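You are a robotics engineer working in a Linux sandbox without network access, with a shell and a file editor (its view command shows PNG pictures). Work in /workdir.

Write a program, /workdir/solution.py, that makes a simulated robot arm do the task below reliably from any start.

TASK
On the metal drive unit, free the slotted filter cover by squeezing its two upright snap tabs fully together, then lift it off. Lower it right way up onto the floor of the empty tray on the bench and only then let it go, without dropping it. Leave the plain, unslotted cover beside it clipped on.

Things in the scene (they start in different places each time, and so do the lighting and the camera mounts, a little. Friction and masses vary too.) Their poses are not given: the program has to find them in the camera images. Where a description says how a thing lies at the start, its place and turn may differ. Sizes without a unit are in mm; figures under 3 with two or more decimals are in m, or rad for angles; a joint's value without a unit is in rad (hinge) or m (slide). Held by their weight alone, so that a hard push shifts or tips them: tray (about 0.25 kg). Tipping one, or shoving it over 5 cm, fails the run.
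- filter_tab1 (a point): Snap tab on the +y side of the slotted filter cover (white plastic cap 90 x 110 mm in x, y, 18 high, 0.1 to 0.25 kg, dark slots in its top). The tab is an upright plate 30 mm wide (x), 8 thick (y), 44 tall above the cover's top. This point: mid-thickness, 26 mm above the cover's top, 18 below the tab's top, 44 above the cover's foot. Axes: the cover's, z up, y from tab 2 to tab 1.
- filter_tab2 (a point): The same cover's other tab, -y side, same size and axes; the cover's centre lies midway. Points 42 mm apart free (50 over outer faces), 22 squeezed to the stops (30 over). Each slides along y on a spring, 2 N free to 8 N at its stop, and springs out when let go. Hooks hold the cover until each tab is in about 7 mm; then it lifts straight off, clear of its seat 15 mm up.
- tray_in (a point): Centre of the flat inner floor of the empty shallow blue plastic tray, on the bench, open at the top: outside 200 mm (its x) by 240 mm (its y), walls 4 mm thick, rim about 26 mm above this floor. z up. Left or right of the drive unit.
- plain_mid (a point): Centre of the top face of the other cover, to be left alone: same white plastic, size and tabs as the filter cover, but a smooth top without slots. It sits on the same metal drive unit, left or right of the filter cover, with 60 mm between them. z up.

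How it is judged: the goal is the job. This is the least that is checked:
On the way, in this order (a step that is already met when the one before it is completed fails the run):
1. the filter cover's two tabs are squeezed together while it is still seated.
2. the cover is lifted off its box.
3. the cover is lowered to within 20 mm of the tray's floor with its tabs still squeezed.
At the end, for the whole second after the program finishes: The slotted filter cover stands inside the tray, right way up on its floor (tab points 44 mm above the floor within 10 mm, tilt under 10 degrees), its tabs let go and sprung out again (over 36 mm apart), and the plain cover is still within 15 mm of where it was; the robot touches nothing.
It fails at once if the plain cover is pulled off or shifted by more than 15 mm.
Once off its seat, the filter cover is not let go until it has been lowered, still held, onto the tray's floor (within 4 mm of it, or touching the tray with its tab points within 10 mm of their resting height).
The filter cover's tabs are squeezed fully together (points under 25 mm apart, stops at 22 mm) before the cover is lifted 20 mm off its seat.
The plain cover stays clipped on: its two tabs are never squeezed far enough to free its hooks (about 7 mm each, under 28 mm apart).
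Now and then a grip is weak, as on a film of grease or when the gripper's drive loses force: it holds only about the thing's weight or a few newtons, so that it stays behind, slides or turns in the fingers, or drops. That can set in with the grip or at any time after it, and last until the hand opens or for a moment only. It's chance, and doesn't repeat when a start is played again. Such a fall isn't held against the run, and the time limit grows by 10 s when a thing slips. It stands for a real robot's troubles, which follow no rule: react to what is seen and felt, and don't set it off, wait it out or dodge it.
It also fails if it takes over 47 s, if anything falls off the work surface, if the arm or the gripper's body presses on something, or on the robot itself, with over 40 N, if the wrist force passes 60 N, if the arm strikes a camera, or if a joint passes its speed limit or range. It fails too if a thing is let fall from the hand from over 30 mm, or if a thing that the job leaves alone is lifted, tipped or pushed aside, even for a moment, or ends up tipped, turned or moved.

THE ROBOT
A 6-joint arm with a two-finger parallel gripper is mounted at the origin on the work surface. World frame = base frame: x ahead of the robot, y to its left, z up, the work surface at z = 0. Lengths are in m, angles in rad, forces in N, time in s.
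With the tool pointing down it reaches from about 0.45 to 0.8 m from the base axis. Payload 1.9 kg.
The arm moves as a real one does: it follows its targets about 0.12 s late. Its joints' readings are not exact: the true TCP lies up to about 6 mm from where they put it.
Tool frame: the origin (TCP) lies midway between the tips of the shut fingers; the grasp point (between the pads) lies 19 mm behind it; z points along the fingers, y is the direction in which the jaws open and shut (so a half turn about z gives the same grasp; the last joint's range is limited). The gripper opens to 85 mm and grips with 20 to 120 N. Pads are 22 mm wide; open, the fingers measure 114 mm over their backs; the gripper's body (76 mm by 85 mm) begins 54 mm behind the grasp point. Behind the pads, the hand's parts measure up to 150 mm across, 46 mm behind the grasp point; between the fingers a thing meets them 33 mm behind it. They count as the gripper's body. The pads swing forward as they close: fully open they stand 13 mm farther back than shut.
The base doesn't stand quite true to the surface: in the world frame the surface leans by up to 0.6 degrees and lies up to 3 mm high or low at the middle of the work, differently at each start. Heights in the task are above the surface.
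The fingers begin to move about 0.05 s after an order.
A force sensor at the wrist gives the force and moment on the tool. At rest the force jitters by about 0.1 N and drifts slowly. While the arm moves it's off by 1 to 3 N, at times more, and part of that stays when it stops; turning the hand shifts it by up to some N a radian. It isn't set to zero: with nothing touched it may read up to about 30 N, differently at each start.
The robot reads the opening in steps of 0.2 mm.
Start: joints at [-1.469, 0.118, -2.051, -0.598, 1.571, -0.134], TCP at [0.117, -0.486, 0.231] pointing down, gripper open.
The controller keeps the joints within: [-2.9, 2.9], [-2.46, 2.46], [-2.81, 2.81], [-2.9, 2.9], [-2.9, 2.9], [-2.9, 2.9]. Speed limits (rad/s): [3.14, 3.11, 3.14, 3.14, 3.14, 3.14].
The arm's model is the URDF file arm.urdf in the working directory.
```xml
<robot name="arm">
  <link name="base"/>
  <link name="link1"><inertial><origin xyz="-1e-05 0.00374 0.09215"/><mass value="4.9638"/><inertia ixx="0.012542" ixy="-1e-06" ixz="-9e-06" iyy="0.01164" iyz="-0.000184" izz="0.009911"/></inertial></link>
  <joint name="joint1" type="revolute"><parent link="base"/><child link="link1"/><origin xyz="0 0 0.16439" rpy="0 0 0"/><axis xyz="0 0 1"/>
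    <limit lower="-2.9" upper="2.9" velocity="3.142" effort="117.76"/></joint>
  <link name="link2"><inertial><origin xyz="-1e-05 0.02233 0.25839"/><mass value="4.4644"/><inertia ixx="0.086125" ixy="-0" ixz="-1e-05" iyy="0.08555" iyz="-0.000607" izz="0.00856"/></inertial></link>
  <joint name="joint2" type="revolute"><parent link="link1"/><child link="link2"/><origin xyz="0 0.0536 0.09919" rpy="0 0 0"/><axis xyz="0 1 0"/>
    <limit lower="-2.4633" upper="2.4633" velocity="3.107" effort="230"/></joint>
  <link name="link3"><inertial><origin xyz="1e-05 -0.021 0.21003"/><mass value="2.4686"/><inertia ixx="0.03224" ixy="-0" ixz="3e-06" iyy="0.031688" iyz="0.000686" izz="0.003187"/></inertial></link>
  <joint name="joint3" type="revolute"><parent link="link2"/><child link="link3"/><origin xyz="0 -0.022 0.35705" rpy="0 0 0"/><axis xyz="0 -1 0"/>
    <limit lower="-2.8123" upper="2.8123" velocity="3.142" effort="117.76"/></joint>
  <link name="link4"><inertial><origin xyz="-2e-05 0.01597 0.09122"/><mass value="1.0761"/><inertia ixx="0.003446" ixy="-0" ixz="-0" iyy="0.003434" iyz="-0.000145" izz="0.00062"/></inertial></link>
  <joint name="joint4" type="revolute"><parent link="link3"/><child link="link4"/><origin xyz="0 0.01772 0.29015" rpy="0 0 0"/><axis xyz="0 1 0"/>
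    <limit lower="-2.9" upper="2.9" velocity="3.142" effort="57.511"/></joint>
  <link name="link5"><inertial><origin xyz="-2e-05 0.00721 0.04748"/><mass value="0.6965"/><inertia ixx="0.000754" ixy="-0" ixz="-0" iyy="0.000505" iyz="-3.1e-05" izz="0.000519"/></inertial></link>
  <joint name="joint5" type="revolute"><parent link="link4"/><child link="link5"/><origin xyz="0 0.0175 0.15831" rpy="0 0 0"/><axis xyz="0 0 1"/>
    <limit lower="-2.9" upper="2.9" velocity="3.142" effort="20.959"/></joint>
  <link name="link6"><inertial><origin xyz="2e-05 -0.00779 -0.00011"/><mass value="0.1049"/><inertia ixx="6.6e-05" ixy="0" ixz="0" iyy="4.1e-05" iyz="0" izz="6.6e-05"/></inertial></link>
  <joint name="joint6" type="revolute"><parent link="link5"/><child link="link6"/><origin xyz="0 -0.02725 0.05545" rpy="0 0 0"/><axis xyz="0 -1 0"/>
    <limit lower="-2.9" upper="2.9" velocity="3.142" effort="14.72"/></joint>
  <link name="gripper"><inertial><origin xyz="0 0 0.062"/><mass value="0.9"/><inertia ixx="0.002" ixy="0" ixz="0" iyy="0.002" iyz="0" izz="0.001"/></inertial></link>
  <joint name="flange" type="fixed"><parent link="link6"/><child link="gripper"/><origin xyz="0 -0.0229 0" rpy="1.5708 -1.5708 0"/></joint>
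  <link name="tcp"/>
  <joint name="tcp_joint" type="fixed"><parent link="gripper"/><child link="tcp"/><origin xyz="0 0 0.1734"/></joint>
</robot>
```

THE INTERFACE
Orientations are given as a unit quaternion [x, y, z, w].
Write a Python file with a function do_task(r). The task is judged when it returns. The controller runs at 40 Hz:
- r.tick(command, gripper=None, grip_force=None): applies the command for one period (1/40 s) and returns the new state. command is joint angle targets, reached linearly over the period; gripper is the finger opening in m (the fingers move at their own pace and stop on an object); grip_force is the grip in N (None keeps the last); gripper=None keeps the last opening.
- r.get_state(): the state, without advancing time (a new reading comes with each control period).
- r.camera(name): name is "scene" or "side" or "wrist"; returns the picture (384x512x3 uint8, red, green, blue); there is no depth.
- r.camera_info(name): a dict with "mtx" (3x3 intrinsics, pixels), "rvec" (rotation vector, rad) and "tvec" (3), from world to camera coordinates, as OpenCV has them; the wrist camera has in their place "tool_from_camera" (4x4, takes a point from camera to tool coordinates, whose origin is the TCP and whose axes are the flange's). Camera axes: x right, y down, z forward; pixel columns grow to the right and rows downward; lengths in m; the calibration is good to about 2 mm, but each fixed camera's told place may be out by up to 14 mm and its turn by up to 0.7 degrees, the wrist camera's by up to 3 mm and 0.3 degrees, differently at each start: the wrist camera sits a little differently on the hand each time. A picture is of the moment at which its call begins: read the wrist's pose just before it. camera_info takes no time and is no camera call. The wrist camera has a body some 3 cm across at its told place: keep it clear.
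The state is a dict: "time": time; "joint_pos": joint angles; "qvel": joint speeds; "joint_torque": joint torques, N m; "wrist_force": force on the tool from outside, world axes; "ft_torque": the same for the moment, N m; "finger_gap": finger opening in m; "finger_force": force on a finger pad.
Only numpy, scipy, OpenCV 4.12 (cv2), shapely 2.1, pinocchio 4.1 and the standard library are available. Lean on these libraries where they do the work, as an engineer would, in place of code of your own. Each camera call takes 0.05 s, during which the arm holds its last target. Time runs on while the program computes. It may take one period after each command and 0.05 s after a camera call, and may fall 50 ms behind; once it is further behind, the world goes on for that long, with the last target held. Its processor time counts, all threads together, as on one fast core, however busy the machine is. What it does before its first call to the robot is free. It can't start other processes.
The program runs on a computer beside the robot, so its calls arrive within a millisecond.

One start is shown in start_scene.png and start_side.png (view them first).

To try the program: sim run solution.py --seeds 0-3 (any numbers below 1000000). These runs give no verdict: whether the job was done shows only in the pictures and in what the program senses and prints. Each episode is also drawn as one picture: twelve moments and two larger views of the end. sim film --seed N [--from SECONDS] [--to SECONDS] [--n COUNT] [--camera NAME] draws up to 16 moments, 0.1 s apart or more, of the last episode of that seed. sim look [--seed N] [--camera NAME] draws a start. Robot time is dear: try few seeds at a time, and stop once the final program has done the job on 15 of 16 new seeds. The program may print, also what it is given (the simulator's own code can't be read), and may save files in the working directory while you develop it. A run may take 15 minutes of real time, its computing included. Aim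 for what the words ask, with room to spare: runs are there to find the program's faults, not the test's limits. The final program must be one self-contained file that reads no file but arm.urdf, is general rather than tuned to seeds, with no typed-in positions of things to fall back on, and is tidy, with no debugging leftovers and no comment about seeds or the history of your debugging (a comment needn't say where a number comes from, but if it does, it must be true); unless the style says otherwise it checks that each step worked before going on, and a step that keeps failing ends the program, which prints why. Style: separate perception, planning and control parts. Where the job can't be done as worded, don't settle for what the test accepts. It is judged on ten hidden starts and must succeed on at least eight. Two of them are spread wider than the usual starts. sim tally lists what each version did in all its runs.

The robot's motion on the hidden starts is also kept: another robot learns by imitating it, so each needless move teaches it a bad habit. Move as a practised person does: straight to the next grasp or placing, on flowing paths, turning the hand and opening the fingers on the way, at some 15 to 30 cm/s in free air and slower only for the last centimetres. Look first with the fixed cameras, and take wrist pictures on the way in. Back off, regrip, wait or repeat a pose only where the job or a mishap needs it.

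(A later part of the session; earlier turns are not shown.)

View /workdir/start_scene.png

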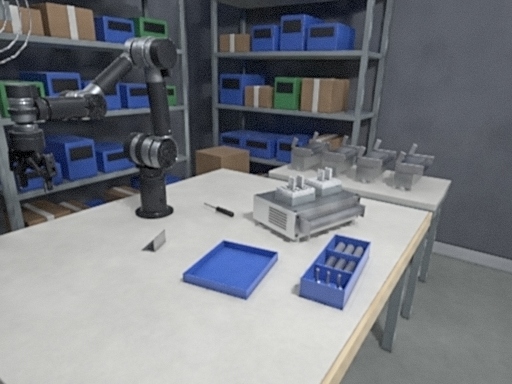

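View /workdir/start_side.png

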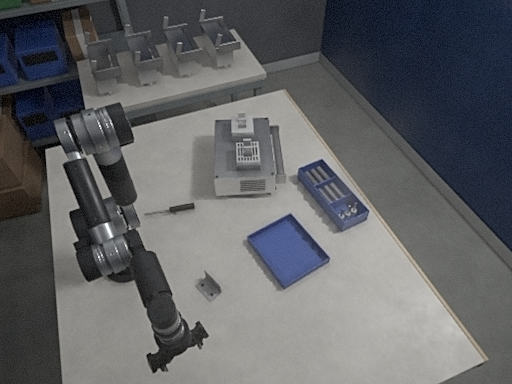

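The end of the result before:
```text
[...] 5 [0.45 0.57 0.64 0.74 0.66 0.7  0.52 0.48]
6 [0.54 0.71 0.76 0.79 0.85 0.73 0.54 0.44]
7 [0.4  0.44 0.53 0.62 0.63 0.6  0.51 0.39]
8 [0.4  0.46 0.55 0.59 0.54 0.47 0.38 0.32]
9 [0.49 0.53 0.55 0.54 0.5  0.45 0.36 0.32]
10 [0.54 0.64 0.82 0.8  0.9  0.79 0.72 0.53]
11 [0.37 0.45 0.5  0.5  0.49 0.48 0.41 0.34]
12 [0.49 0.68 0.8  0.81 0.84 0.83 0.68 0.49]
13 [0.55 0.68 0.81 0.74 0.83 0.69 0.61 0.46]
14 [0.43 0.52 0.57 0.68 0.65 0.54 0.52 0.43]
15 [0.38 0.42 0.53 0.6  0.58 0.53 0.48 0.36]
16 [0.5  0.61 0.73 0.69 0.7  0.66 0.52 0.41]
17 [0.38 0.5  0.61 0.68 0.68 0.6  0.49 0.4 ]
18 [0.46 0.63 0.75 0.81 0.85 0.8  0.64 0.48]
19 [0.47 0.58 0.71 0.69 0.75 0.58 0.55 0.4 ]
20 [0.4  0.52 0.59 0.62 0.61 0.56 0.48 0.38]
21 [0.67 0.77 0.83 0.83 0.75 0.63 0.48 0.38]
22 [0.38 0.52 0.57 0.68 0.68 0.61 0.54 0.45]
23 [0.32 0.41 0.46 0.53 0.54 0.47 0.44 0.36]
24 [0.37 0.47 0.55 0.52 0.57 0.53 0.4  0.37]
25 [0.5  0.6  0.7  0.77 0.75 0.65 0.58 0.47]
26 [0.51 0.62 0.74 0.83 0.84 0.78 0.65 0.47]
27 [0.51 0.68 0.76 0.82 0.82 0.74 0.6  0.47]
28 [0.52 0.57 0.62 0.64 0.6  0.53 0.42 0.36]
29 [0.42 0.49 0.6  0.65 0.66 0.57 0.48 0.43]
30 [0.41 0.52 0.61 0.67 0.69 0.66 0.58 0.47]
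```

```bash
cd /workdir; cat > p2_plan.py <<'E'
# -------------------------------------------------------------------------------------- planning
# The hand's frame is the tool's, turned over: its z is up when the fingers point down, so that it
# is parallel to the cover's frame in a grasp. Goals are (x, y, z, yaw, pitch, roll) of that frame.

PERIOD = 1 / 40
TOOL_FROM_HAND = np.diag([1.0, -1.0, -1.0, 1.0])
TRAVEL_SPEED, TURN_SPEED = 0.29, 1.0
GRASP_HEIGHT = 0.008        # finger tips above the cover's top; puts the pads on the tab points
HOVER_HEIGHT = TAB_HEIGHT + 0.02
LOOK_HEIGHT = 0.115
CARRY_LIFT = COVER_HEIGHT + TAB_HEIGHT + 0.018      # the foot clears the plain cover's tabs
TOUCH_ZONE = 0.018          # the last stretch above the tray's floor is taken slowly
BASE_CLEARANCE = 0.40


def goal_pose(goal):
    return make_pose(goal[:3], Rotation.from_euler("ZYX", goal[3:]).as_matrix())


def pose_goal(pose, near_yaw):
    angles = Rotation.from_matrix(pose[:3, :3]).as_euler("ZYX")
    angles[0] = near_yaw + wrap(angles[0] - near_yaw, 2 * np.pi)
    return np.r_[pose[:3, 3], angles]


def wrap(angle, period):
    return (angle + period / 2) % period - period / 2


def raised(goal, height):
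    return goal + (0, 0, height, 0, 0, 0)


def tidy_cover(cover, near_yaw):
    """The cover's pose, by its symmetry nearest to a yaw, and level if it is so within noise."""
    if abs(wrap(yaw_of(cover) - near_yaw, 2 * np.pi)) > np.pi / 2:
        cover = cover @ level_pose(0, np.pi)
    return level_pose(cover[:3, 3], yaw_of(cover)) if tilt_of(cover) < np.radians(4) else cover


def over_cover(cover, height, near_yaw):
    """The goal squarely over the cover's tabs, the finger tips a height above its top."""
    return pose_goal(tidy_cover(cover, near_yaw) @ level_pose((0, 0, height), 0), near_yaw)


def easiest_yaw(start, position):
    """The hand's yaw at a position if the wrist were not turned on the way there."""
    return start[3] + np.arctan2(position[1], position[0]) - np.arctan2(start[1], start[0])


def place_goal(tray, in_hand, near_yaw):
    """The goal that stands the held cover level and square in the middle of the tray."""
    yaw = near_yaw + wrap(yaw_of(tray) - near_yaw, np.pi / 2)
    cover = level_pose(tray[:3, 3] + (0, 0, COVER_HEIGHT), yaw)
    return pose_goal(cover @ np.linalg.inv(in_hand), near_yaw)


def stands_in_tray(cover, tray):
    corners = transform(np.linalg.inv(tray) @ cover, np.c_[rectangle(COVER_HALF), np.zeros(4)])
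    return (np.all(np.abs(corners[:, :2]) < TRAY_HALF - TRAY_WALL)
            and abs(corners[:, 2].mean() - COVER_HEIGHT) < 0.02 and tilt_of(cover) < np.radians(8))


def detour(start, goal):
    """Goals that lead from start to goal: straight, but bent where that is too near the base."""
    step = goal[:2] - start[:2]
    share = np.clip(-start[:2] @ step / max(step @ step, 1e-9), 0, 1)
    via = start + share * (goal - start)
    radius = np.linalg.norm(via[:2])
    if radius > BASE_CLEARANCE - 0.04 or not 0.2 < share < 0.8:
        return [goal]
    via[:2] *= BASE_CLEARANCE / radius
    return [via, goal]


class Path:
    """The hand's path as a sum of smooth straight moves; overlapping them rounds the corners."""

    def __init__(self, start):
        self.origin = np.array(start, float)
        self.goal = self.origin.copy()
        self.moves = []
        self.time = self.end = self.slowing = 0.0

    def add(self, goal, speed, ramp, start=None):
        """Adds a move. By default it speeds up while the move before it slows down."""
        if start is None:
            start = max(self.time, self.slowing, self.end - ramp)
        step = goal - self.goal
        cruise = max(np.linalg.norm(step[:3]) / speed, np.abs(step[3:]).max() / TURN_SPEED, 0.1)
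        self.moves.append((start, cruise, ramp, step))
        self.goal = np.array(goal, float)
        if start + cruise + ramp > self.end:
            self.end, self.slowing = start + cruise + ramp, start + cruise

    def correct(self, goal, ramp=0.3):
        """Shifts the path's end, beginning now."""
        self.add(goal, 0.2, ramp, self.time)

    @staticmethod
    def _covered(t, ramp):
        """Distance covered by a unit speed that sets in smoothly over the ramp time."""
        u = np.clip(t / ramp, 0, 1)
        return ramp * (u ** 3 - u ** 4 / 2) + max(t - ramp, 0)

    def at(self, time):
        return self.origin + sum(
            step * (self._covered(time - start, ramp) - self._covered(time - start - cruise, ramp))
            / cruise for start, cruise, ramp, step in self.moves)

    def advance(self):
        self.time += PERIOD
        return self.at(self.time)

    def remaining(self):
        return self.end - self.time


class Kinematics:
    def __init__(self):
        beside = os.path.join(os.path.dirname(os.path.abspath(__file__)), "arm.urdf")
        self.model = pin.buildModelFromUrdf(beside if os.path.exists(beside) else "arm.urdf")
        self.data = self.model.createData()
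        self.tcp = self.model.getFrameId("tcp")

    def hand(self, q):
        pin.framesForwardKinematics(self.model, self.data, q)
        return self.data.oMf[self.tcp].homogeneous @ TOOL_FROM_HAND

    def solve(self, pose, q):
        """Joint angles near q that put the hand at the pose (damped least squares)."""
        for _ in range(12):
            now = self.hand(q)
            error = np.r_[pose[:3, 3] - now[:3, 3], pin.log3(pose[:3, :3] @ now[:3, :3].T)]
            if np.abs(error).max() < 1e-5:
                break
            jac = pin.computeFrameJacobian(self.model, self.data, q, self.tcp,
                                           pin.LOCAL_WORLD_ALIGNED)
            q = q + np.linalg.solve(jac.T @ jac + 2e-4 * np.eye(6), jac.T @ error)
        return np.clip(q, self.model.lowerPositionLimit + 0.02, self.model.upperPositionLimit - 0.02)


E
cat > p3_ctrl.py <<'E'
# --------------------------------------------------------------------------------------- control

OPEN_GAP = 0.070
SQUEEZED_GAP = 0.030        # over the tabs' outer faces, at their stops
GRIP_FORCE = 60.0
MAX_JOINT_STEP = 2.0 * PERIOD
SETTLE_TIME = 0.15          # the arm follows its targets this late
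BUMP_FORCE = 15.0
TOUCH_FORCE = 5.0
ATTEMPTS = 4


class Mishap(Exception):
    """A step failed, but finding the cover again and taking it anew may mend that."""


class Arm:
    """Streams a path to the robot and reads its senses."""

    def __init__(self, robot, kinematics):
        self.robot, self.kinematics = robot, kinematics
        self.state = robot.get_state()
        self.q = np.array(self.state["joint_pos"], float)
        self.path = Path(pose_goal(self.hand, 0.0))
        self.opening = None
        self.forces = [np.array(self.state["wrist_force"])]

    @property
    def hand(self):
        return self.kinematics.hand(np.array(self.state["joint_pos"], float))

    @property
    def gap(self):
        return self.state["finger_gap"]

    def force(self, count=1):
        return np.mean(self.forces[-count:], axis=0)

    def step(self):
        target = self.kinematics.solve(goal_pose(self.path.advance()), self.q)
        self.q = self.q + np.clip(target - self.q, -MAX_JOINT_STEP, MAX_JOINT_STEP)
        self.state = self.robot.tick(self.q, gripper=self.opening, grip_force=GRIP_FORCE)
        self.forces.append(np.array(self.state["wrist_force"]))

    def follow(self, until=None, watch=None):
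        """Follows the path to its end, or until the condition holds; says whether it did."""
        while self.path.remaining() > -SETTLE_TIME:
            if until and until():
                return True
            self.step()
            if watch:
                watch()
        return False

    def wait(self, duration, until=None):
        for _ in range(round(duration / PERIOD)):
            if until and until():
                return True
            self.step()
        return False

    def hold_here(self):
        """Drops the path and takes the hand's present pose for the target."""
        self.path = Path(pose_goal(self.hand, self.path.at(self.path.time)[3]))

    def brake(self, ramp=0.25):
        """Drops the path and slows smoothly to a stop."""
        now = self.path.at(self.path.time)
        velocity = (now - self.path.at(self.path.time - PERIOD)) / PERIOD
        self.path = Path(now - velocity * (ramp / 2 + 0.1))
        self.path.add(now + velocity * ramp / 2, 1.0, ramp, -ramp)
        self.path.moves = [(-ramp - 0.1, ramp + 0.1, ramp, velocity * (ramp + 0.1))]

    def bump_guard(self):
        """A watch that stops the arm when the wrist force departs from what it is now."""
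        rest = self.force(4)

        def watch():
            if np.linalg.norm(self.force() - rest) > BUMP_FORCE:
                self.hold_here()
                raise Mishap("the hand met something")
        return watch

    def look(self, camera):
        self.state = self.robot.get_state()
        info = self.robot.camera_info(camera)
        if camera == "wrist":
            pose = self.hand @ TOOL_FROM_HAND @ np.array(info["tool_from_camera"])
        else:
            rotation = Rotation.from_rotvec(np.ravel(info["rvec"])).as_matrix()
            pose = np.linalg.inv(make_pose(np.ravel(info["tvec"]), rotation))
        return View(self.robot.camera(camera), np.array(info["mtx"]), pose)


class Job:
    """The steps of the task, each checked before the next."""

    def __init__(self, robot):
        self.cover_search, self.tray_search = CoverSearch(), TraySearch()
        self.arm = Arm(robot, Kinematics())
        self.tray = self.seat = None

    def run(self):
        view = self.arm.look("side")
        guesses = [pose for pose, _ in self.cover_search.candidates(view, UNIT_HEIGHT, 3)]
        self.tray = self.tray_search.find(view, guesses[0])
        cover = self.seat = self.find_cover(guesses)
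        for _ in range(ATTEMPTS):
            try:
                cover = self.reach(cover)
                self.squeeze()
                self.carry(cover)
                self.set_down()
                self.release()
                return
            except Mishap as mishap:
                print(f"{self.arm.state['time']:.1f} s: {mishap}")
                raise TaskError("stop")
        raise TaskError(f"still not done after {ATTEMPTS} attempts")

    def find_cover(self, guesses):
        """Travels towards each guess in turn until the wrist camera sees the slots."""
        arm = self.arm
        arm.opening = OPEN_GAP
        for guess in guesses:
            start = arm.path.goal
            goal = over_cover(guess, LOOK_HEIGHT, easiest_yaw(start, guess[:3, 3]))
            goal[2] = UNIT_HEIGHT + LOOK_HEIGHT
            rise = raised(np.zeros(6), goal[2] - start[2])
            for stop in detour(start, goal - rise):
                arm.path.add(stop, TRAVEL_SPEED, 0.6)
            arm.path.correct(goal, 0.6)
            for distance in (0.07, 0.03, 0.0):
                arm.follow(until=lambda: np.linalg.norm(arm.hand[:3, 3] - goal[:3]) < distance)
                cover = measure_cover(arm.look("wrist"))
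                if cover is not None:
                    return cover
        raise TaskError("the slotted cover was not found")

    def reach(self, cover):
        """Brings the open fingers down round the tabs, with a closer look on the way."""
        arm, path = self.arm, self.arm.path
        guard = arm.bump_guard()
        path.correct(over_cover(cover, HOVER_HEIGHT, path.goal[3]), 0.4)
        path.add(over_cover(cover, GRASP_HEIGHT, path.goal[3]), 0.12, 0.35)
        arm.follow(lambda: np.linalg.norm(arm.hand[:3, 3] - cover[:3, 3]) < HOVER_HEIGHT + 0.02, guard)
        closer = measure_cover(arm.look("wrist"))
        if closer is not None:
            cover = closer
            path.correct(over_cover(cover, GRASP_HEIGHT, path.goal[3]), 0.2)
        arm.follow(watch=guard)
        return cover

    def squeeze(self):
        """Shuts the fingers on the tabs, yielding sideways so that both tabs reach their stops."""
        arm = self.arm
        sideways = arm.hand[:3, 1]
        for arm.opening in np.linspace(OPEN_GAP, 0.054, 5)[1:]:
            arm.step()
        rest = arm.force(3)
        steady = 0
        for _ in range(round(2.0 / PERIOD)):
            arm.opening = arm.opening - 0.05 * PERIOD if arm.opening > 0.026 else 0.0
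            push = (arm.force() - rest) @ sideways
            shift = np.clip(0.002 * push, -0.008, 0.008) * PERIOD
            arm.path = Path(arm.path.goal + np.r_[shift * sideways, 0, 0, 0])
            arm.step()
            shut = arm.opening == 0 and arm.gap < SQUEEZED_GAP + 0.0015
            steady = steady + 1 if shut and abs(push) < 6 else 0
            if arm.gap < SQUEEZED_GAP - 0.005:
                raise Mishap("the fingers shut without both tabs between them")
            if steady >= 3:
                return
        raise Mishap("the tabs did not close to their stops")

    def holding_guard(self):
        bump = self.arm.bump_guard()

        def watch():
            if self.arm.gap < SQUEEZED_GAP - 0.005:
                raise Mishap("the cover slipped out of the fingers")
            bump()
        return watch

    def carry(self, cover):
        """Lifts the cover clear and takes it to just above the tray's floor."""
        arm, path = self.arm, self.arm.path
        guard = self.holding_guard()
        in_hand = level_pose((0, 0, -GRASP_HEIGHT), 0)
        top = raised(path.goal, CARRY_LIFT)
        place = place_goal(self.tray, in_hand, top[3])
        path.add(top, 0.18, 0.4)
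        for stop in detour(top, np.r_[place[:2], top[2], place[3:]]):
            path.add(stop, TRAVEL_SPEED, 0.6)
        path.add(raised(place, TOUCH_ZONE), 0.22, 0.6)
        arm.follow(lambda: np.linalg.norm(arm.hand[:2, 3] - place[:2]) < 0.04, guard)

        view = arm.look("wrist")
        seen = measure_cover(view)
        if seen is not None:
            in_hand = tidy_cover(np.linalg.inv(arm.hand) @ seen, 0.0)
        self.tray = fit_tray(view, self.tray)
        path.correct(raised(place_goal(self.tray, in_hand, place[3]), TOUCH_ZONE), 0.5)
        arm.follow(lambda: path.remaining() < 0.25, guard)

    def set_down(self):
        """Lowers the cover slowly until the tray's floor bears it."""
        arm = self.arm
        guard = self.holding_guard()
        arm.path.add(raised(arm.path.goal, -TOUCH_ZONE - 0.025), 0.025, 0.25)
        rest = arm.force(4)[2]
        if not arm.follow(lambda: arm.force()[2] - rest > TOUCH_FORCE, guard):
            raise Mishap("the tray's floor was not felt")
        arm.hold_here()
        arm.wait(0.15)

    def release(self):
        """Lets the tabs spring out, draws the hand up and checks where the cover stands."""
        arm = self.arm
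        arm.opening = OPEN_GAP
        if not arm.wait(1.5, until=lambda: arm.gap > 0.058):
            raise TaskError("the fingers did not open")
        arm.path.add(raised(arm.path.goal, 0.08), 0.2, 0.35)
        arm.follow()
        view = arm.look("wrist")
        cover = measure_cover(view)
        if cover is None or not stands_in_tray(cover, fit_tray(view, self.tray)):
            raise Mishap("the cover does not stand level in the tray")


def do_task(r):
    try:
        Job(r).run()
        print("done: the filter cover stands in the tray")
    except TaskError as error:
        print(f"stopped: {error}")
E
cat > dev_tail.py <<'E'

import pickle, time as _t
np.set_printoptions(precision=4,suppress=True,linewidth=170)
_do=do_task; LOG=dict(ticks=[],views=[],marks=[])
def _wrap(name):
    f=getattr(Job,name)
    def g(self,*a,**k):
        LOG['marks'].append((name,self.arm.state['time'])); return f(self,*a,**k)
    setattr(Job,name,g)
for n in list(vars(Job)):
    if not n.startswith('_') and 'guard' not in n and n!='run' and callable(vars(Job)[n]): _wrap(n)
_step=Arm.step
def step(self):
    _step(self); s=self.state
    LOG['ticks'].append(np.r_[s['time'],self.hand[:3,3],self.path.at(self.path.time)[:3],s['wrist_force'],s['ft_torque'],s['finger_gap'],s['finger_force'],-1 if self.opening is None else self.opening])
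Arm.step=step
_look=Arm.look
def look(self,c):
    v=_look(self,c); LOG['views'].append((c,self.state['time'],v.image,v.mtx,v.pose,self.hand)); return v
Arm.look=look
_mc=measure_cover
def measure_cover(v):
    p=_mc(v); h=LOG['views'][-1][5]
    print(' %.2f cover'%LOG['views'][-1][1],None if p is None else (p[:3,3],np.round(np.degrees([yaw_of(p),tilt_of(p)]),1),'inhand',(np.linalg.inv(h)@p)[:3,3])); return p
_ft=fit_tray
def fit_tray(v,g,*a):
    p=_ft(v,g,*a); print(' tray',p[:2,3],round(np.degrees(yaw_of(p)),1)); return p
def do_task(r):
    try: _do(r)
    finally:
        n='/workdir/data/run_%d.pkl'%(_t.time_ns()//1000%10**10); pickle.dump(LOG,open(n,'wb'))
        print(n[9:],' '.join('%s@%.1f'%m for m in LOG['marks']))
E
cat > build.sh <<'E'
cat p0_head.py p1_perc.py p2_plan.py p3_ctrl.py > solution.py; cat solution.py dev_tail.py > dev.py
E
sh build.sh; sim run dev.py --seeds 1-2
```

```text
seed 1: ran (5.22 s, 0.14 s of it while the program computed)
  peaks (forces smoothed over 0.04 s; joint_speed as a share of its limit): {'wrist_N': 25.38, 'joint_speed': 0.2}
  printed:
     tray [0.6018 0.2779] -3.5
     1.79 cover (array([ 0.4891, -0.4277,  0.16  ]), array([7.3, 0.8]), 'inhand', array([ 0.0619,  0.0266, -0.1181]))
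     2.37 cover (array([ 0.4877, -0.4287,  0.1605]), array([7.4, 0.6]), 'inhand', array([-0.0022,  0.0022, -0.0795]))
    3.9 s: the fingers shut without both tabs between them
    stopped: stop
    data/run_6843797836.pkl find_cover@0.0 reach@1.8 squeeze@3.2
seed 2: ran (7.22 s, 0.35 s of it while the program computed)
  peaks (forces smoothed over 0.04 s; joint_speed as a share of its limit): {'wrist_N': 25.27, 'joint_speed': 0.23}
  printed:
     tray [ 0.6318 -0.1801] -12.5
     3.52 cover (array([0.5058, 0.2213, 0.1611]), array([-6.,  1.]), 'inhand', array([-0.0073,  0.0345, -0.1166]))
     4.10 cover (array([0.5052, 0.2191, 0.1613]), array([-5.9,  0.3]), 'inhand', array([-0.007 , -0.0136, -0.0814]))
    5.9 s: the hand met something
    stopped: stop
    data/run_6846292562.pkl find_cover@0.0 reach@3.5 squeeze@5.0 carry@5.7
seed 1 drawn, picture: /workdir/pics/film_33_1.png
seed 2 drawn, picture: /workdir/pics/film_33_2.png
2 run
```

```bash
cd /workdir; cat > tr.py <<'E'
import pickle,sys,numpy as np
np.set_printoptions(precision=1,suppress=True,linewidth=190)
L=pickle.load(open(sys.argv[1],'rb'));T=np.array(L['ticks'])
for r in T[(T[:,0]>=float(sys.argv[2]))&(T[:,0]<=float(sys.argv[3]))][::int(sys.argv[4]) if len(sys.argv)>4 else 1]:
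    print('%.3f'%r[0],r[1:4]*1e3,(r[4:7]-r[1:4])*1e3,'F',r[7:10]-T[0,7:10],'M',(r[10:13]-T[0,10:13])*10,'gap %.1f ff %.1f cmd %.1f'%(r[13]*1e3,r[14],r[15]*1e3))
E
python3 tr.py data/run_6843797836.pkl 2.9 4;python3 tr.py data/run_6846292562.pkl 4.7 6
```

View /workdir/pics/film_33_2.png

```text
2.917 [ 489.2 -428.2  178.1] [-1.5 -0.5 -8.7] F [-0.3  0.2 -0.4] M [-0.5  0.7 -1.6] gap 69.9 ff 0.0 cmd 70.0
2.942 [ 489.1 -428.2  175.9] [-1.4 -0.6 -7. ] F [-0.5  0.  -0. ] M [-0.5  0.6 -1.5] gap 69.9 ff 0.0 cmd 70.0
2.967 [ 489.  -428.   174.1] [-1.3 -0.7 -5.4] F [-0.5  0.5 -0.5] M [-0.4  0.6 -1.6] gap 69.9 ff 0.0 cmd 70.0
2.992 [ 488.9 -427.9  172.5] [-1.2 -0.8 -4. ] F [-0.5  0.3 -0.8] M [-0.4  0.6 -1.6] gap 69.9 ff 0.0 cmd 70.0
3.017 [ 488.9 -427.8  171.3] [-1.1 -0.9 -2.7] F [ 0.2  0.5 -1. ] M [-0.4  0.6 -1.6] gap 69.9 ff 0.0 cmd 70.0
3.042 [ 488.8 -427.8  170.4] [-1.1 -1.  -1.9] F [-0.  0. -1.] M [-0.4  0.7 -1.6] gap 69.9 ff 0.0 cmd 70.0
3.067 [ 488.8 -427.8  169.8] [-1.1 -1.  -1.3] F [-0.2  0.3 -0.5] M [-0.5  0.7 -1.5] gap 69.9 ff 0.0 cmd 70.0
3.092 [ 488.8 -427.8  169.5] [-1.1 -1.  -1. ] F [ 0.1  0.7 -0.6] M [-0.5  0.6 -1.5] gap 69.9 ff 0.0 cmd 70.0
3.117 [ 488.8 -427.8  169.4] [-1.1 -0.9 -0.9] F [ 0.3  0.5 -0.2] M [-0.4  0.7 -1.5] gap 69.9 ff 0.0 cmd 70.0
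3.142 [ 488.9 -427.9  169.4] [-1.1 -0.9 -0.9] F [ 0.1  0.4 -0.2] M [-0.4  0.7 -1.6] gap 69.9 ff 0.0 cmd 70.0
3.167 [ 488.9 -427.9  169.5] [-1.2 -0.8 -1. ] F [-0.1  0.4  0.1] M [-0.4  0.6 -1.5] gap 69.9 ff 0.0 cmd 70.0
3.192 [ 489.  -428.   169.6] [-1.2 -0.8 -1. ] F [ 0.3  0.4 -0.4] M [-0.4  0.7 -1.5] gap 69.9 ff 0.0 cmd 66.0
3.217 [ 489.  -428.   169.6] [-1.3 -0.8 -1.1] F [0.3 0.6 0.1] M [-0.5  0.6 -1.6] gap 69.9 ff 0.0 cmd 62.0
3.242 [ 489.  -428.   169.6] [-1.3 -0.8 -1. ] F [ 0.1  0.6 -0. ] M [-0.5  0.7 -1.5] gap 67.6 ff 0.0 cmd 58.0
3.267 [ 489.  -428.   169.6] [-1.3 -0.8 -1. ] F [ 0.2  0.5 -0.3] M [-0.5  0.6 -1.5] gap 64.2 ff 0.0 cmd 54.0
3.292 [ 488.9 -427.9  169.5] [-1.2 -0.8 -1. ] F [ 0.5  0.9 -0.4] M [-0.4  0.6 -1.5] gap 60.5 ff 0.0 cmd 52.8
3.317 [ 488.9 -427.9  169.5] [-1.2 -0.8 -0.9] F [ 0.   0.6 -0.2] M [-0.4  0.6 -1.5] gap 56.9 ff 0.0 cmd 51.5
3.342 [ 488.9 -427.9  169.4] [-1.2 -0.8 -0.9] F [ 0.3 -1.2  0.9] M [-3.9  0.1 -1.6] gap 53.7 ff 0.9 cmd 50.2
3.367 [ 488.9 -428.   169.5] [-1.2 -0.8 -1. ] F [-0.1  0.4  0.4] M [-0.5  0.8 -1.5] gap 52.0 ff 0.0 cmd 49.0
3.392 [ 488.9 -428.   169.5] [-1.1 -0.8 -0.9] F [0.  1.8 0.9] M [ 2.5  0.8 -1.6] gap 50.6 ff 0.7 cmd 47.7
3.417 [ 488.9 -428.1  169.6] [-1.1 -0.6 -1. ] F [0.8 1.1 4.5] M [ 0.7  0.2 -1.6] gap 49.3 ff 2.1 cmd 46.5
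3.442 [ 488.9 -428.2  169.6] [-1.1 -0.5 -1.1] F [0.5 0.9 4.8] M [ 1.1  0.  -1.6] gap 48.1 ff 2.4 cmd 45.2
3.467 [ 488.9 -428.4  169.7] [-1.2 -0.4 -1.2] F [0.8 1.  5.8] M [ 1.4 -0.3 -1.6] gap 46.8 ff 2.8 cmd 44.0
3.492 [ 488.9 -428.5  169.8] [-1.1 -0.2 -1.3] F [0.9 1.  6.1] M [ 1.7 -0.4 -1.5] gap 45.6 ff 3.2 cmd 42.7
3.517 [ 488.8 -428.6  169.9] [-1.1 -0.1 -1.3] F [0.4 1.3 7.1] M [ 2.1 -0.3 -1.5] gap 44.3 ff 3.5 cmd 41.5
3.542 [ 488.9 -428.6  169.9] [-1.2 -0.  -1.4] F [0.3 1.3 7.4] M [ 2.3  0.  -1.5] gap 43.2 ff 3.9 cmd 40.2
3.567 [ 488.9 -428.7  170. ] [-1.2  0.1 -1.4] F [0.2 1.4 8.2] M [ 2.5  0.5 -1.5] gap 41.8 ff 4.3 cmd 39.0
3.592 [ 488.9 -428.7  170. ] [-1.2  0.2 -1.5] F [0.1 1.6 9. ] M [ 2.6  1.  -1.5] gap 40.7 ff 4.6 cmd 37.7
3.617 [ 488.9 -428.8  170.1] [-1.2  0.3 -1.5] F [0.  1.6 9.9] M [ 2.8  1.4 -1.5] gap 39.3 ff 5.0 cmd 36.5
3.642 [ 488.9 -428.8  170.1] [-1.2  0.4 -1.6] F [-0.1  1.7 10.5] M [ 2.9  1.9 -1.5] gap 38.2 ff 5.4 cmd 35.2
3.667 [ 488.9 -428.9  170.2] [-1.3  0.5 -1.6] F [-0.9  1.8 11.4] M [ 3.2  2.4 -1.5] gap 36.9 ff 5.7 cmd 34.0
3.692 [ 488.9 -428.9  170.2] [-1.3  0.6 -1.7] F [-1.1  1.5 12.2] M [ 3.2  3.  -1.5] gap 35.7 ff 6.1 cmd 32.7
3.717 [ 489.  -429.   170.3] [-1.3  0.7 -1.7] F [-1.4  1.5 13. ] M [ 3.5  3.6 -1.5] gap 34.4 ff 6.5 cmd 31.5
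3.742 [ 489.  -429.   170.3] [-1.4  0.8 -1.8] F [-1.5  1.8 13.8] M [ 3.6  4.2 -1.4] gap 33.2 ff 6.8 cmd 30.2
3.767 [ 489.  -429.1  170.4] [-1.4  0.9 -1.9] F [-2.5  2.5 14.8] M [ 5.5  5.7 -1.4] gap 31.9 ff 7.7 cmd 29.0
3.792 [ 489.1 -429.   170.5] [-1.5  1.  -2. ] F [-1.1  5.3 17.5] M [10.5  4.1 -1.4] gap 30.8 ff 9.4 cmd 27.7
3.817 [ 489.2 -429.1  170.6] [-1.6  1.2 -2. ] F [ 0.1  4.9 18.1] M [11.3  1.8 -1.4] gap 29.4 ff 10.2 cmd 26.5
3.842 [ 489.3 -429.2  170.7] [-1.7  1.5 -2.2] F [-1.3  4.8 19.6] M [10.6  3.9 -1.5] gap 28.5 ff 20.4 cmd 25.2
3.867 [ 489.3 -429.3  170.9] [-1.8  1.9 -2.3] F [-2.4  5.3 20.6] M [11.4  5.7 -1.5] gap 27.3 ff 32.1 cmd 0.0
3.892 [ 489.4 -429.4  171. ] [-1.9  2.1 -2.5] F [-3.   5.2 22.3] M [11.5  7.1 -1.5] gap 26.4 ff 43.5 cmd 0.0
3.917 [ 489.5 -429.5  171.2] [-2.   2.4 -2.6] F [-2.7  4.6 20.8] M [ 9.4  6.2 -1.5] gap 24.8 ff 59.5 cmd 0.0
4.700 [504.3 222.2 177.8] [ 0.8 -3.1 -7.8] F [-0.1 -0.3  0.5] M [ 1.5  1.6 -0.4] gap 69.9 ff 0.0 cmd 70.0
4.725 [504.3 222.1 175.8] [ 0.9 -3.  -6.3] F [ 0.6 -0.   0.1] M [ 1.5  1.6 -0.4] gap 69.9 ff 0.0 cmd 70.0
4.750 [504.3 222.  174.2] [ 0.9 -2.9 -4.9] F [ 0.4  0.2 -0.3] M [ 1.5  1.6 -0.5] gap 69.9 ff 0.0 cmd 70.0
4.775 [504.3 221.8 172.9] [ 0.8 -2.7 -3.6] F [ 1.   0.2 -0.7] M [ 1.5  1.6 -0.4] gap 69.9 ff 0.0 cmd 70.0
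4.800 [504.3 221.5 171.9] [ 0.8 -2.4 -2.6] F [ 0.3  0.4 -0.6] M [ 1.5  1.6 -0.4] gap 69.9 ff 0.0 cmd 70.0
4.825 [504.4 221.3 171.1] [ 0.8 -2.2 -1.8] F [ 0.4  0.6 -0.7] M [ 1.5  1.6 -0.5] gap 69.9 ff 0.0 cmd 70.0
4.850 [504.5 221.1 170.6] [ 0.7 -2.  -1.3] F [ 0.3  0.4 -0.7] M [ 1.4  1.7 -0.5] gap 69.9 ff 0.0 cmd 70.0
4.875 [504.6 220.9 170.4] [ 0.6 -1.8 -1.1] F [ 0.5 -0.2 -0.2] M [ 1.5  1.6 -0.4] gap 69.9 ff 0.0 cmd 70.0
4.900 [504.7 220.7 170.3] [ 0.4 -1.6 -1. ] F [-0.1  0.1 -0.3] M [ 1.5  1.6 -0.5] gap 69.9 ff 0.0 cmd 70.0
4.925 [504.9 220.5 170.3] [ 0.3 -1.4 -1. ] F [-0.1 -0.1 -0.1] M [ 1.5  1.6 -0.5] gap 69.9 ff 0.0 cmd 70.0
4.950 [505.  220.3 170.3] [ 0.1 -1.2 -1.1] F [-0.1  0.3 -0.2] M [ 1.5  1.6 -0.5] gap 69.9 ff 0.0 cmd 70.0
4.975 [505.2 220.2 170.4] [ 0.  -1.1 -1.1] F [-0.1 -0.1 -0.3] M [ 1.5  1.6 -0.5] gap 69.9 ff 0.0 cmd 66.0
5.000 [505.2 220.  170.4] [-0.1 -0.9 -1.1] F [-0.   0.2 -0.4] M [ 1.4  1.6 -0.5] gap 69.9 ff 0.0 cmd 62.0
5.025 [505.3 219.9 170.4] [-0.2 -0.8 -1.1] F [ 0.3 -0.2 -0.3] M [ 1.5  1.5 -0.5] gap 67.6 ff 0.0 cmd 58.0
5.050 [505.3 219.8 170.4] [-0.2 -0.7 -1.1] F [-0.2  0.2 -0. ] M [ 1.5  1.6 -0.5] gap 64.2 ff 0.0 cmd 54.0
5.075 [505.4 219.7 170.4] [-0.2 -0.6 -1.1] F [ 0.1  0.3 -0.2] M [ 1.5  1.6 -0.5] gap 60.5 ff 0.0 cmd 52.8
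5.100 [505.4 219.6 170.3] [-0.2 -0.5 -1.1] F [ 0.4 -0.1 -0.2] M [ 1.5  1.6 -0.5] gap 56.9 ff 0.0 cmd 51.5
5.125 [505.4 219.5 170.2] [-0.2 -0.4 -1. ] F [ 0.3 -0.2 -0.2] M [ 1.4  1.7 -0.4] gap 53.7 ff 0.0 cmd 50.2
5.150 [505.4 219.5 170.2] [-0.2 -0.4 -0.9] F [-0.1  0.7  0.6] M [ 2.   1.6 -0.4] gap 52.0 ff 0.0 cmd 49.0
5.175 [505.4 219.4 170.1] [-0.2 -0.3 -0.9] F [ 0.1  0.6 -0. ] M [ 1.8  1.4 -0.5] gap 50.6 ff 0.1 cmd 47.7
5.200 [505.5 219.4 170.2] [-0.3 -0.3 -0.9] F [-1.3  0.4  3.7] M [ 2.3  4.2 -0.3] gap 49.3 ff 2.0 cmd 46.5
5.225 [505.5 219.5 170.2] [-0.4 -0.3 -0.9] F [-1.9  0.4  4.2] M [ 2.5  4.8 -0.2] gap 48.1 ff 2.4 cmd 45.2
5.250 [505.6 219.5 170.3] [-0.4 -0.3 -1. ] F [-1.8  0.4  5.4] M [ 2.7  4.8 -0.2] gap 46.8 ff 2.8 cmd 44.0
5.275 [505.7 219.5 170.3] [-0.5 -0.3 -1.1] F [-1.8  0.1  6.3] M [ 2.8  4.8 -0.2] gap 45.6 ff 3.1 cmd 42.7
5.300 [505.7 219.5 170.4] [-0.6 -0.3 -1.1] F [-1.9  0.4  6.6] M [ 2.8  4.8 -0.3] gap 44.3 ff 3.5 cmd 41.5
5.325 [505.8 219.5 170.5] [-0.6 -0.3 -1.2] F [-1.8  0.3  7.6] M [ 2.8  5.  -0.2] gap 43.2 ff 3.8 cmd 40.2
5.350 [505.8 219.5 170.5] [-0.6 -0.3 -1.2] F [-2.1  0.4  8.4] M [ 2.9  5.2 -0.2] gap 41.8 ff 4.2 cmd 39.0
5.375 [505.8 219.5 170.5] [-0.7 -0.3 -1.3] F [-2.2  0.6  9. ] M [ 2.9  5.5 -0.2] gap 40.7 ff 4.6 cmd 37.7
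5.400 [505.9 219.5 170.6] [-0.7 -0.3 -1.3] F [-2.5  0.4  9.8] M [ 3.   5.8 -0.2] gap 39.3 ff 4.9 cmd 36.5
5.425 [505.9 219.6 170.6] [-0.8 -0.3 -1.4] F [-2.7  0.4 10.5] M [ 2.9  6.1 -0.2] gap 38.2 ff 5.3 cmd 35.2
5.450 [506.  219.6 170.7] [-0.8 -0.4 -1.4] F [-2.6  0.  11.2] M [ 2.9  6.4 -0.1] gap 36.9 ff 5.7 cmd 34.0
5.475 [506.  219.6 170.7] [-0.8 -0.4 -1.4] F [-2.7  0.2 12. ] M [ 2.9  6.7 -0.2] gap 35.7 ff 6.0 cmd 32.7
5.500 [506.  219.6 170.8] [-0.9 -0.4 -1.5] F [-3.4  0.1 12.5] M [ 2.8  7.  -0.1] gap 34.4 ff 6.4 cmd 31.5
5.525 [506.1 219.6 170.8] [-0.9 -0.4 -1.5] F [-3.7  0.2 13.3] M [ 2.7  7.4 -0.1] gap 33.2 ff 6.8 cmd 30.2
5.550 [506.1 219.6 170.8] [-0.9 -0.5 -1.6] F [-3.7  0.  13.9] M [ 2.7  7.9 -0.1] gap 31.9 ff 7.2 cmd 29.0
5.575 [506.1 219.6 170.9] [-1.  -0.5 -1.6] F [-4.   0.3 14.8] M [ 2.8  8.3 -0.2] gap 30.8 ff 7.5 cmd 27.7
5.600 [506.2 219.6 170.9] [-1.  -0.5 -1.6] F [-5.1 -1.9 17. ] M [-2.6 10.3 -0.3] gap 29.4 ff 9.3 cmd 26.5
5.625 [506.3 219.6 171. ] [-1.1 -0.6 -1.8] F [-5.5 -1.9 20.4] M [-2.  11.3 -0.3] gap 28.5 ff 21.4 cmd 25.2
5.650 [506.4 219.6 171.2] [-1.3 -0.7 -1.9] F [-5.6 -1.2 21.1] M [-1.  11.7 -0.4] gap 27.3 ff 33.0 cmd 0.0
5.675 [506.5 219.7 171.3] [-1.4 -0.9 -2. ] F [-6.  -1.3 22.9] M [-0.7 12.3 -0.4] gap 26.4 ff 44.5 cmd 0.0
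5.700 [506.7 219.7 171.5] [-1.6 -1.  -2.2] F [-5.  -1.1 23.2] M [-0.5 11.2 -0.5] gap 25.0 ff 59.7 cmd 0.0
5.725 [506.7 219.7 171.5] [-1.6 -1.  -2.2] F [-6.1 -0.7 22.7] M [ 0.3 13.  -0.3] gap 25.0 ff 59.7 cmd 0.0
5.750 [506.7 219.7 171.5] [-1.6 -1.  -2.1] F [-6.7 -0.4 23.2] M [ 1.5 14.1 -0.3] gap 25.0 ff 59.8 cmd 0.0
5.775 [506.7 219.7 171.5] [-1.6 -1.  -1.8] F [-6.8 -0.1 23.4] M [ 1.9 14.5 -0.5] gap 25.0 ff 59.8 cmd 0.0
5.800 [506.7 219.7 171.5] [-1.6 -1.  -1.2] F [-6.8 -0.  23.6] M [ 1.9 14.4 -0.7] gap 25.0 ff 59.8 cmd 0.0
5.825 [506.7 219.7 171.5] [-1.6 -1.  -0.3] F [-6.7  0.1 23.7] M [ 1.8 14.5 -0.6] gap 25.0 ff 59.8 cmd 0.0
5.850 [506.7 219.7 171.5] [-1.6 -1.   0.9] F [-7.  -0.1 23.6] M [ 1.9 14.5 -0.7] gap 25.0 ff 59.8 cmd 0.0
5.875 [506.7 219.6 171.5] [-1.6 -0.9  2.5] F [-5.9  0.4 21. ] M [ 2.4 12.8 -0.7] gap 25.0 ff 59.6 cmd 0.0
5.900 [506.6 219.6 171.5] [-1.5 -0.9  4.5] F [-0.4  1.8 12.7] M [ 5.5  2.5 -0.5] gap 25.0 ff 58.9 cmd 0.0
5.925 [506.3 219.5 171.6] [-1.2 -0.8  6.9] F [2.2 0.9 9.1] M [ 4.8 -4.  -0.4] gap 25.0 ff 58.7 cmd 0.0
```

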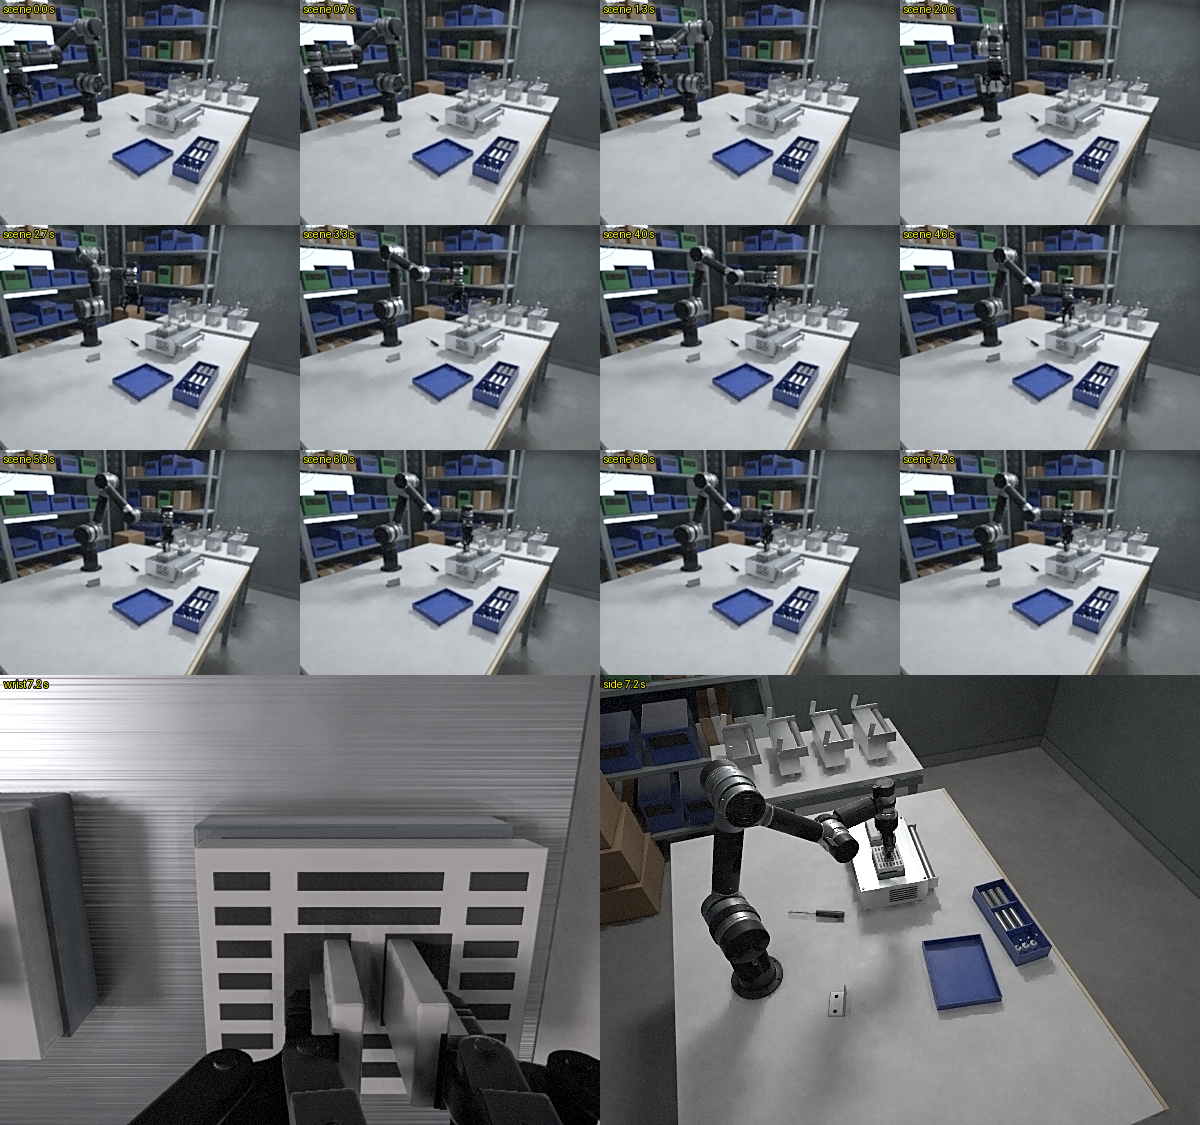

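```bash
cd /workdir; python3 - <<'E'
s=open('p3_ctrl.py').read()
a=s.index("    def brake"); b=s.index("    def bump_guard")
s=s[:a]+s[b:]
a=s.index("    def squeeze"); b=s.index("    def carry")
s=s[:a]+'''    def squeeze(self):
        """Shuts the fingers on the tabs, yielding so that both reach their stops without strain.

        The hand rises by as much as the pads swing forward while they push the tabs in.
        """
        arm = self.arm
        _, sideways, up = arm.hand[:3, :3].T
        for arm.opening in np.linspace(OPEN_GAP, FREE_GAP + 0.004, 5)[1:]:
            arm.step()
        self.unloaded = arm.force(3)
        steady = 0
        for _ in range(round(2.0 / PERIOD)):
            arm.opening = arm.opening - 0.05 * PERIOD if arm.opening > SQUEEZED_GAP - 0.004 else 0.0
            load = arm.force() - self.unloaded
            drift = np.clip(0.002 * (load @ sideways), -0.008, 0.008) * sideways
            drift += np.clip(0.0005 * (load @ up), -0.005, 0.005) * up
            if SQUEEZED_GAP + 0.002 < arm.opening < FREE_GAP + 0.002:
                drift += 0.05 * PAD_SWING / (FREE_GAP - SQUEEZED_GAP) * up
            arm.path = Path(arm.path.goal + np.r_[drift * PERIOD, 0, 0, 0])
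            arm.step()
            if arm.gap < EMPTY_GAP:
                raise Mishap("the fingers shut without both tabs between them")
            steady = steady + 1 if arm.opening == 0 and self.squeezed() else 0
            if steady >= 3:
                return
        raise Mishap("the tabs did not close to their stops")

    def squeezed(self):
        return EMPTY_GAP < self.arm.gap < SQUEEZED_GAP + 0.001

    def holding_guard(self):
        bump = self.arm.bump_guard(self.unloaded, 25.0)

        def watch():
            if self.arm.gap < EMPTY_GAP:
                self.arm.path = self.arm.path.braking()
                raise Mishap("the cover slipped out of the fingers")
            bump()
        return watch

'''+s[b:]
s=s.replace('''    def bump_guard(self):
        """A watch that stops the arm when the wrist force departs from what it is now."""
        rest = self.force(4)

''','''    def bump_guard(self, rest, limit):
        """A watch that stops the arm when the wrist force departs too far from its rest value."""
''').replace("> BUMP_FORCE","> limit").replace("guard = arm.bump_guard()","guard = arm.bump_guard(arm.force(4), BUMP_FORCE)")
s=s.replace('''SQUEEZED_GAP = 0.030        # over the tabs' outer faces, at their stops
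''','''FREE_GAP, SQUEEZED_GAP = 0.050, 0.030       # over the tabs' outer faces
EMPTY_GAP = 0.020           # the fingers' flex takes some 5 mm off the gap that a firm grip reads
PAD_SWING = 0.003           # how far the pads move forward between those two gaps
''')
s=s.replace("(0.07, 0.03, 0.0)","(0.115, 0.06, 0.0)")
s=s.replace('''        path.correct(over_cover(cover, HOVER_HEIGHT, path.goal[3]), 0.4)
''','''        hover = over_cover(cover, HOVER_HEIGHT, path.goal[3])
        path.correct(np.r_[hover[:2], path.goal[2], hover[3:]], 0.35)
        path.add(hover, 0.15, 0.35)
''')
s=s.replace("self.tray = self.seat = None","self.tray = self.seat = self.unloaded = None")
open('p3_ctrl.py','w').write(s)
s=open('p2_plan.py').read()
s=s.replace('''    def remaining(self):''','''    def braking(self, ramp=0.25):
        """A path that takes over from this one now and slows smoothly to a stop."""
        now = self.at(self.time)
        run_out = (now - self.at(self.time - PERIOD)) / PERIOD * ramp / 2
        path = Path(now - run_out)
        path.moves = [(-ramp, ramp, ramp, 2 * run_out)]
        path.goal, path.end = now + run_out, ramp
        return path

    def remaining(self):''')
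open('p2_plan.py','w').write(s)
E
sh build.sh; sim run dev.py --seeds 1-4
```

```text
seed 1: ran (12.41 s, 0.26 s of it while the program computed)
  peaks (forces smoothed over 0.04 s; joint_speed as a share of its limit): {'wrist_N': 13.29, 'joint_speed': 0.19}
  printed:
     tray [0.6018 0.2779] -3.5
     1.73 cover (array([ 0.49  , -0.4272,  0.1621]), array([7.4, 1.8]), 'inhand', array([ 0.098 ,  0.0579, -0.116 ]))
     2.56 cover (array([ 0.4879, -0.4288,  0.1608]), array([7.3, 1. ]), 'inhand', array([-0.0028, -0.    , -0.0841]))
     7.38 cover (array([0.5951, 0.2428, 0.2408]), array([-2.9,  1. ]), 'inhand', array([-0.0004,  0.001 , -0.0096]))
     tray [0.5975 0.2881] -2.3
     11.06 cover (array([0.5971, 0.2883, 0.0125]), array([-1.8,  2.6]), 'inhand', array([ 0.0002,  0.0016, -0.0904]))
     tray [0.5983 0.2867] -2.5
    done: the filter cover stands in the tray
    data/run_6901246509.pkl find_cover@0.0 reach@1.7 squeeze@3.4 squeezed@4.1 squeezed@4.1 squeezed@4.2 carry@4.2 set_down@8.4 release@9.8
seed 2: ran (12.84 s, 0.19 s of it while the program computed)
  peaks (forces smoothed over 0.04 s; joint_speed as a share of its limit): {'wrist_N': 13.19, 'joint_speed': 0.23}
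  printed:
     tray [ 0.6318 -0.1801] -12.5
     3.19 cover (array([0.5062, 0.2223, 0.1611]), array([-5.9,  0.7]), 'inhand', array([-0.0024,  0.0849, -0.1156]))
     3.99 cover (array([0.5055, 0.2193, 0.1607]), array([-5.8,  0.3]), 'inhand', array([-0.0007, -0.0026, -0.0807]))
     7.77 cover (array([ 0.6202, -0.148 ,  0.2419]), array([-12.1,   0.2]), 'inhand', array([ 0.    , -0.0017, -0.0091]))
     tray [ 0.6077 -0.1896] -10.5
     11.49 cover (array([ 0.6072, -0.1899,  0.0116]), array([-10.5,   0.3]), 'inhand', array([ 0.0009, -0.0021, -0.0896]))
     tray [ 0.615  -0.1972] -11.0
    done: the filter cover stands in the tray
    data/run_6902163022.pkl find_cover@0.0 reach@3.2 squeeze@4.8 squeezed@5.5 squeezed@5.5 squeezed@5.6 carry@5.6 set_down@8.8 release@10.3
seed 3: ran (11.69 s, 0.19 s of it while the program computed)
  peaks (forces smoothed over 0.04 s; joint_speed as a share of its limit): {'wrist_N': 13.63, 'joint_speed': 0.25}
  printed:
     tray [0.5376 0.2555] -8.0
     1.87 cover (array([ 0.4944, -0.2329,  0.1597]), array([13.5,  1.3]), 'inhand', array([ 0.0715,  0.0753, -0.1186]))
     2.67 cover (array([ 0.4935, -0.2344,  0.1591]), array([13.3,  1.5]), 'inhand', array([-0.002 , -0.0002, -0.083 ]))
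     6.72 cover (array([0.5338, 0.216 , 0.239 ]), array([-6.5,  0.6]), 'inhand', array([-0.0005, -0.0011, -0.0097]))
     tray [0.5212 0.2584] -8.0
     10.34 cover (array([0.5208, 0.2586, 0.0142]), array([-8.2,  0.7]), 'inhand', array([ 0.0003, -0.0003, -0.0901]))
     tray [0.5226 0.2572] -7.8
    done: the filter cover stands in the tray
    data/run_6900437275.pkl find_cover@0.0 reach@1.9 squeeze@3.5 squeezed@4.2 squeezed@4.2 squeezed@4.3 carry@4.3 set_down@7.7 release@9.1
seed 4: ran (12.21 s, 0.21 s of it while the program computed)
  peaks (forces smoothed over 0.04 s; joint_speed as a share of its limit): {'wrist_N': 12.33, 'joint_speed': 0.25}
  printed:
     tray [ 0.5823 -0.3158] -8.3
     2.73 cover (array([0.528 , 0.0837, 0.1615]), array([-6.7,  1.3]), 'inhand', array([ 0.0416,  0.0992, -0.1129]))
     3.51 cover (array([0.5273, 0.082 , 0.1614]), array([-6.5,  1.2]), 'inhand', array([-0.0014, -0.0015, -0.0811]))
     7.21 cover (array([ 0.5765, -0.2783,  0.2428]), array([-8.3,  0.4]), 'inhand', array([ 0.0002, -0.0013, -0.0097]))
     tray [ 0.5818 -0.3158] -7.5
     10.86 cover (array([ 0.5817, -0.3159,  0.0146]), array([-7.5,  0.7]), 'inhand', array([ 0.0011, -0.0015, -0.0898]))
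     tray [ 0.5823 -0.3201] -7.6
    done: the filter cover stands in the tray
    data/run_6901521597.pkl find_cover@0.0 reach@2.7 squeeze@4.3 squeezed@5.0 squeezed@5.1 squeezed@5.1 carry@5.1 set_down@8.3 release@9.6
seed 1 drawn, picture: /workdir/pics/film_37_1.png
seed 2 drawn, picture: /workdir/pics/film_37_2.png
seed 3 drawn, picture: /workdir/pics/film_37_3.png
seed 4 drawn, picture: /workdir/pics/film_37_4.png
4 run
```

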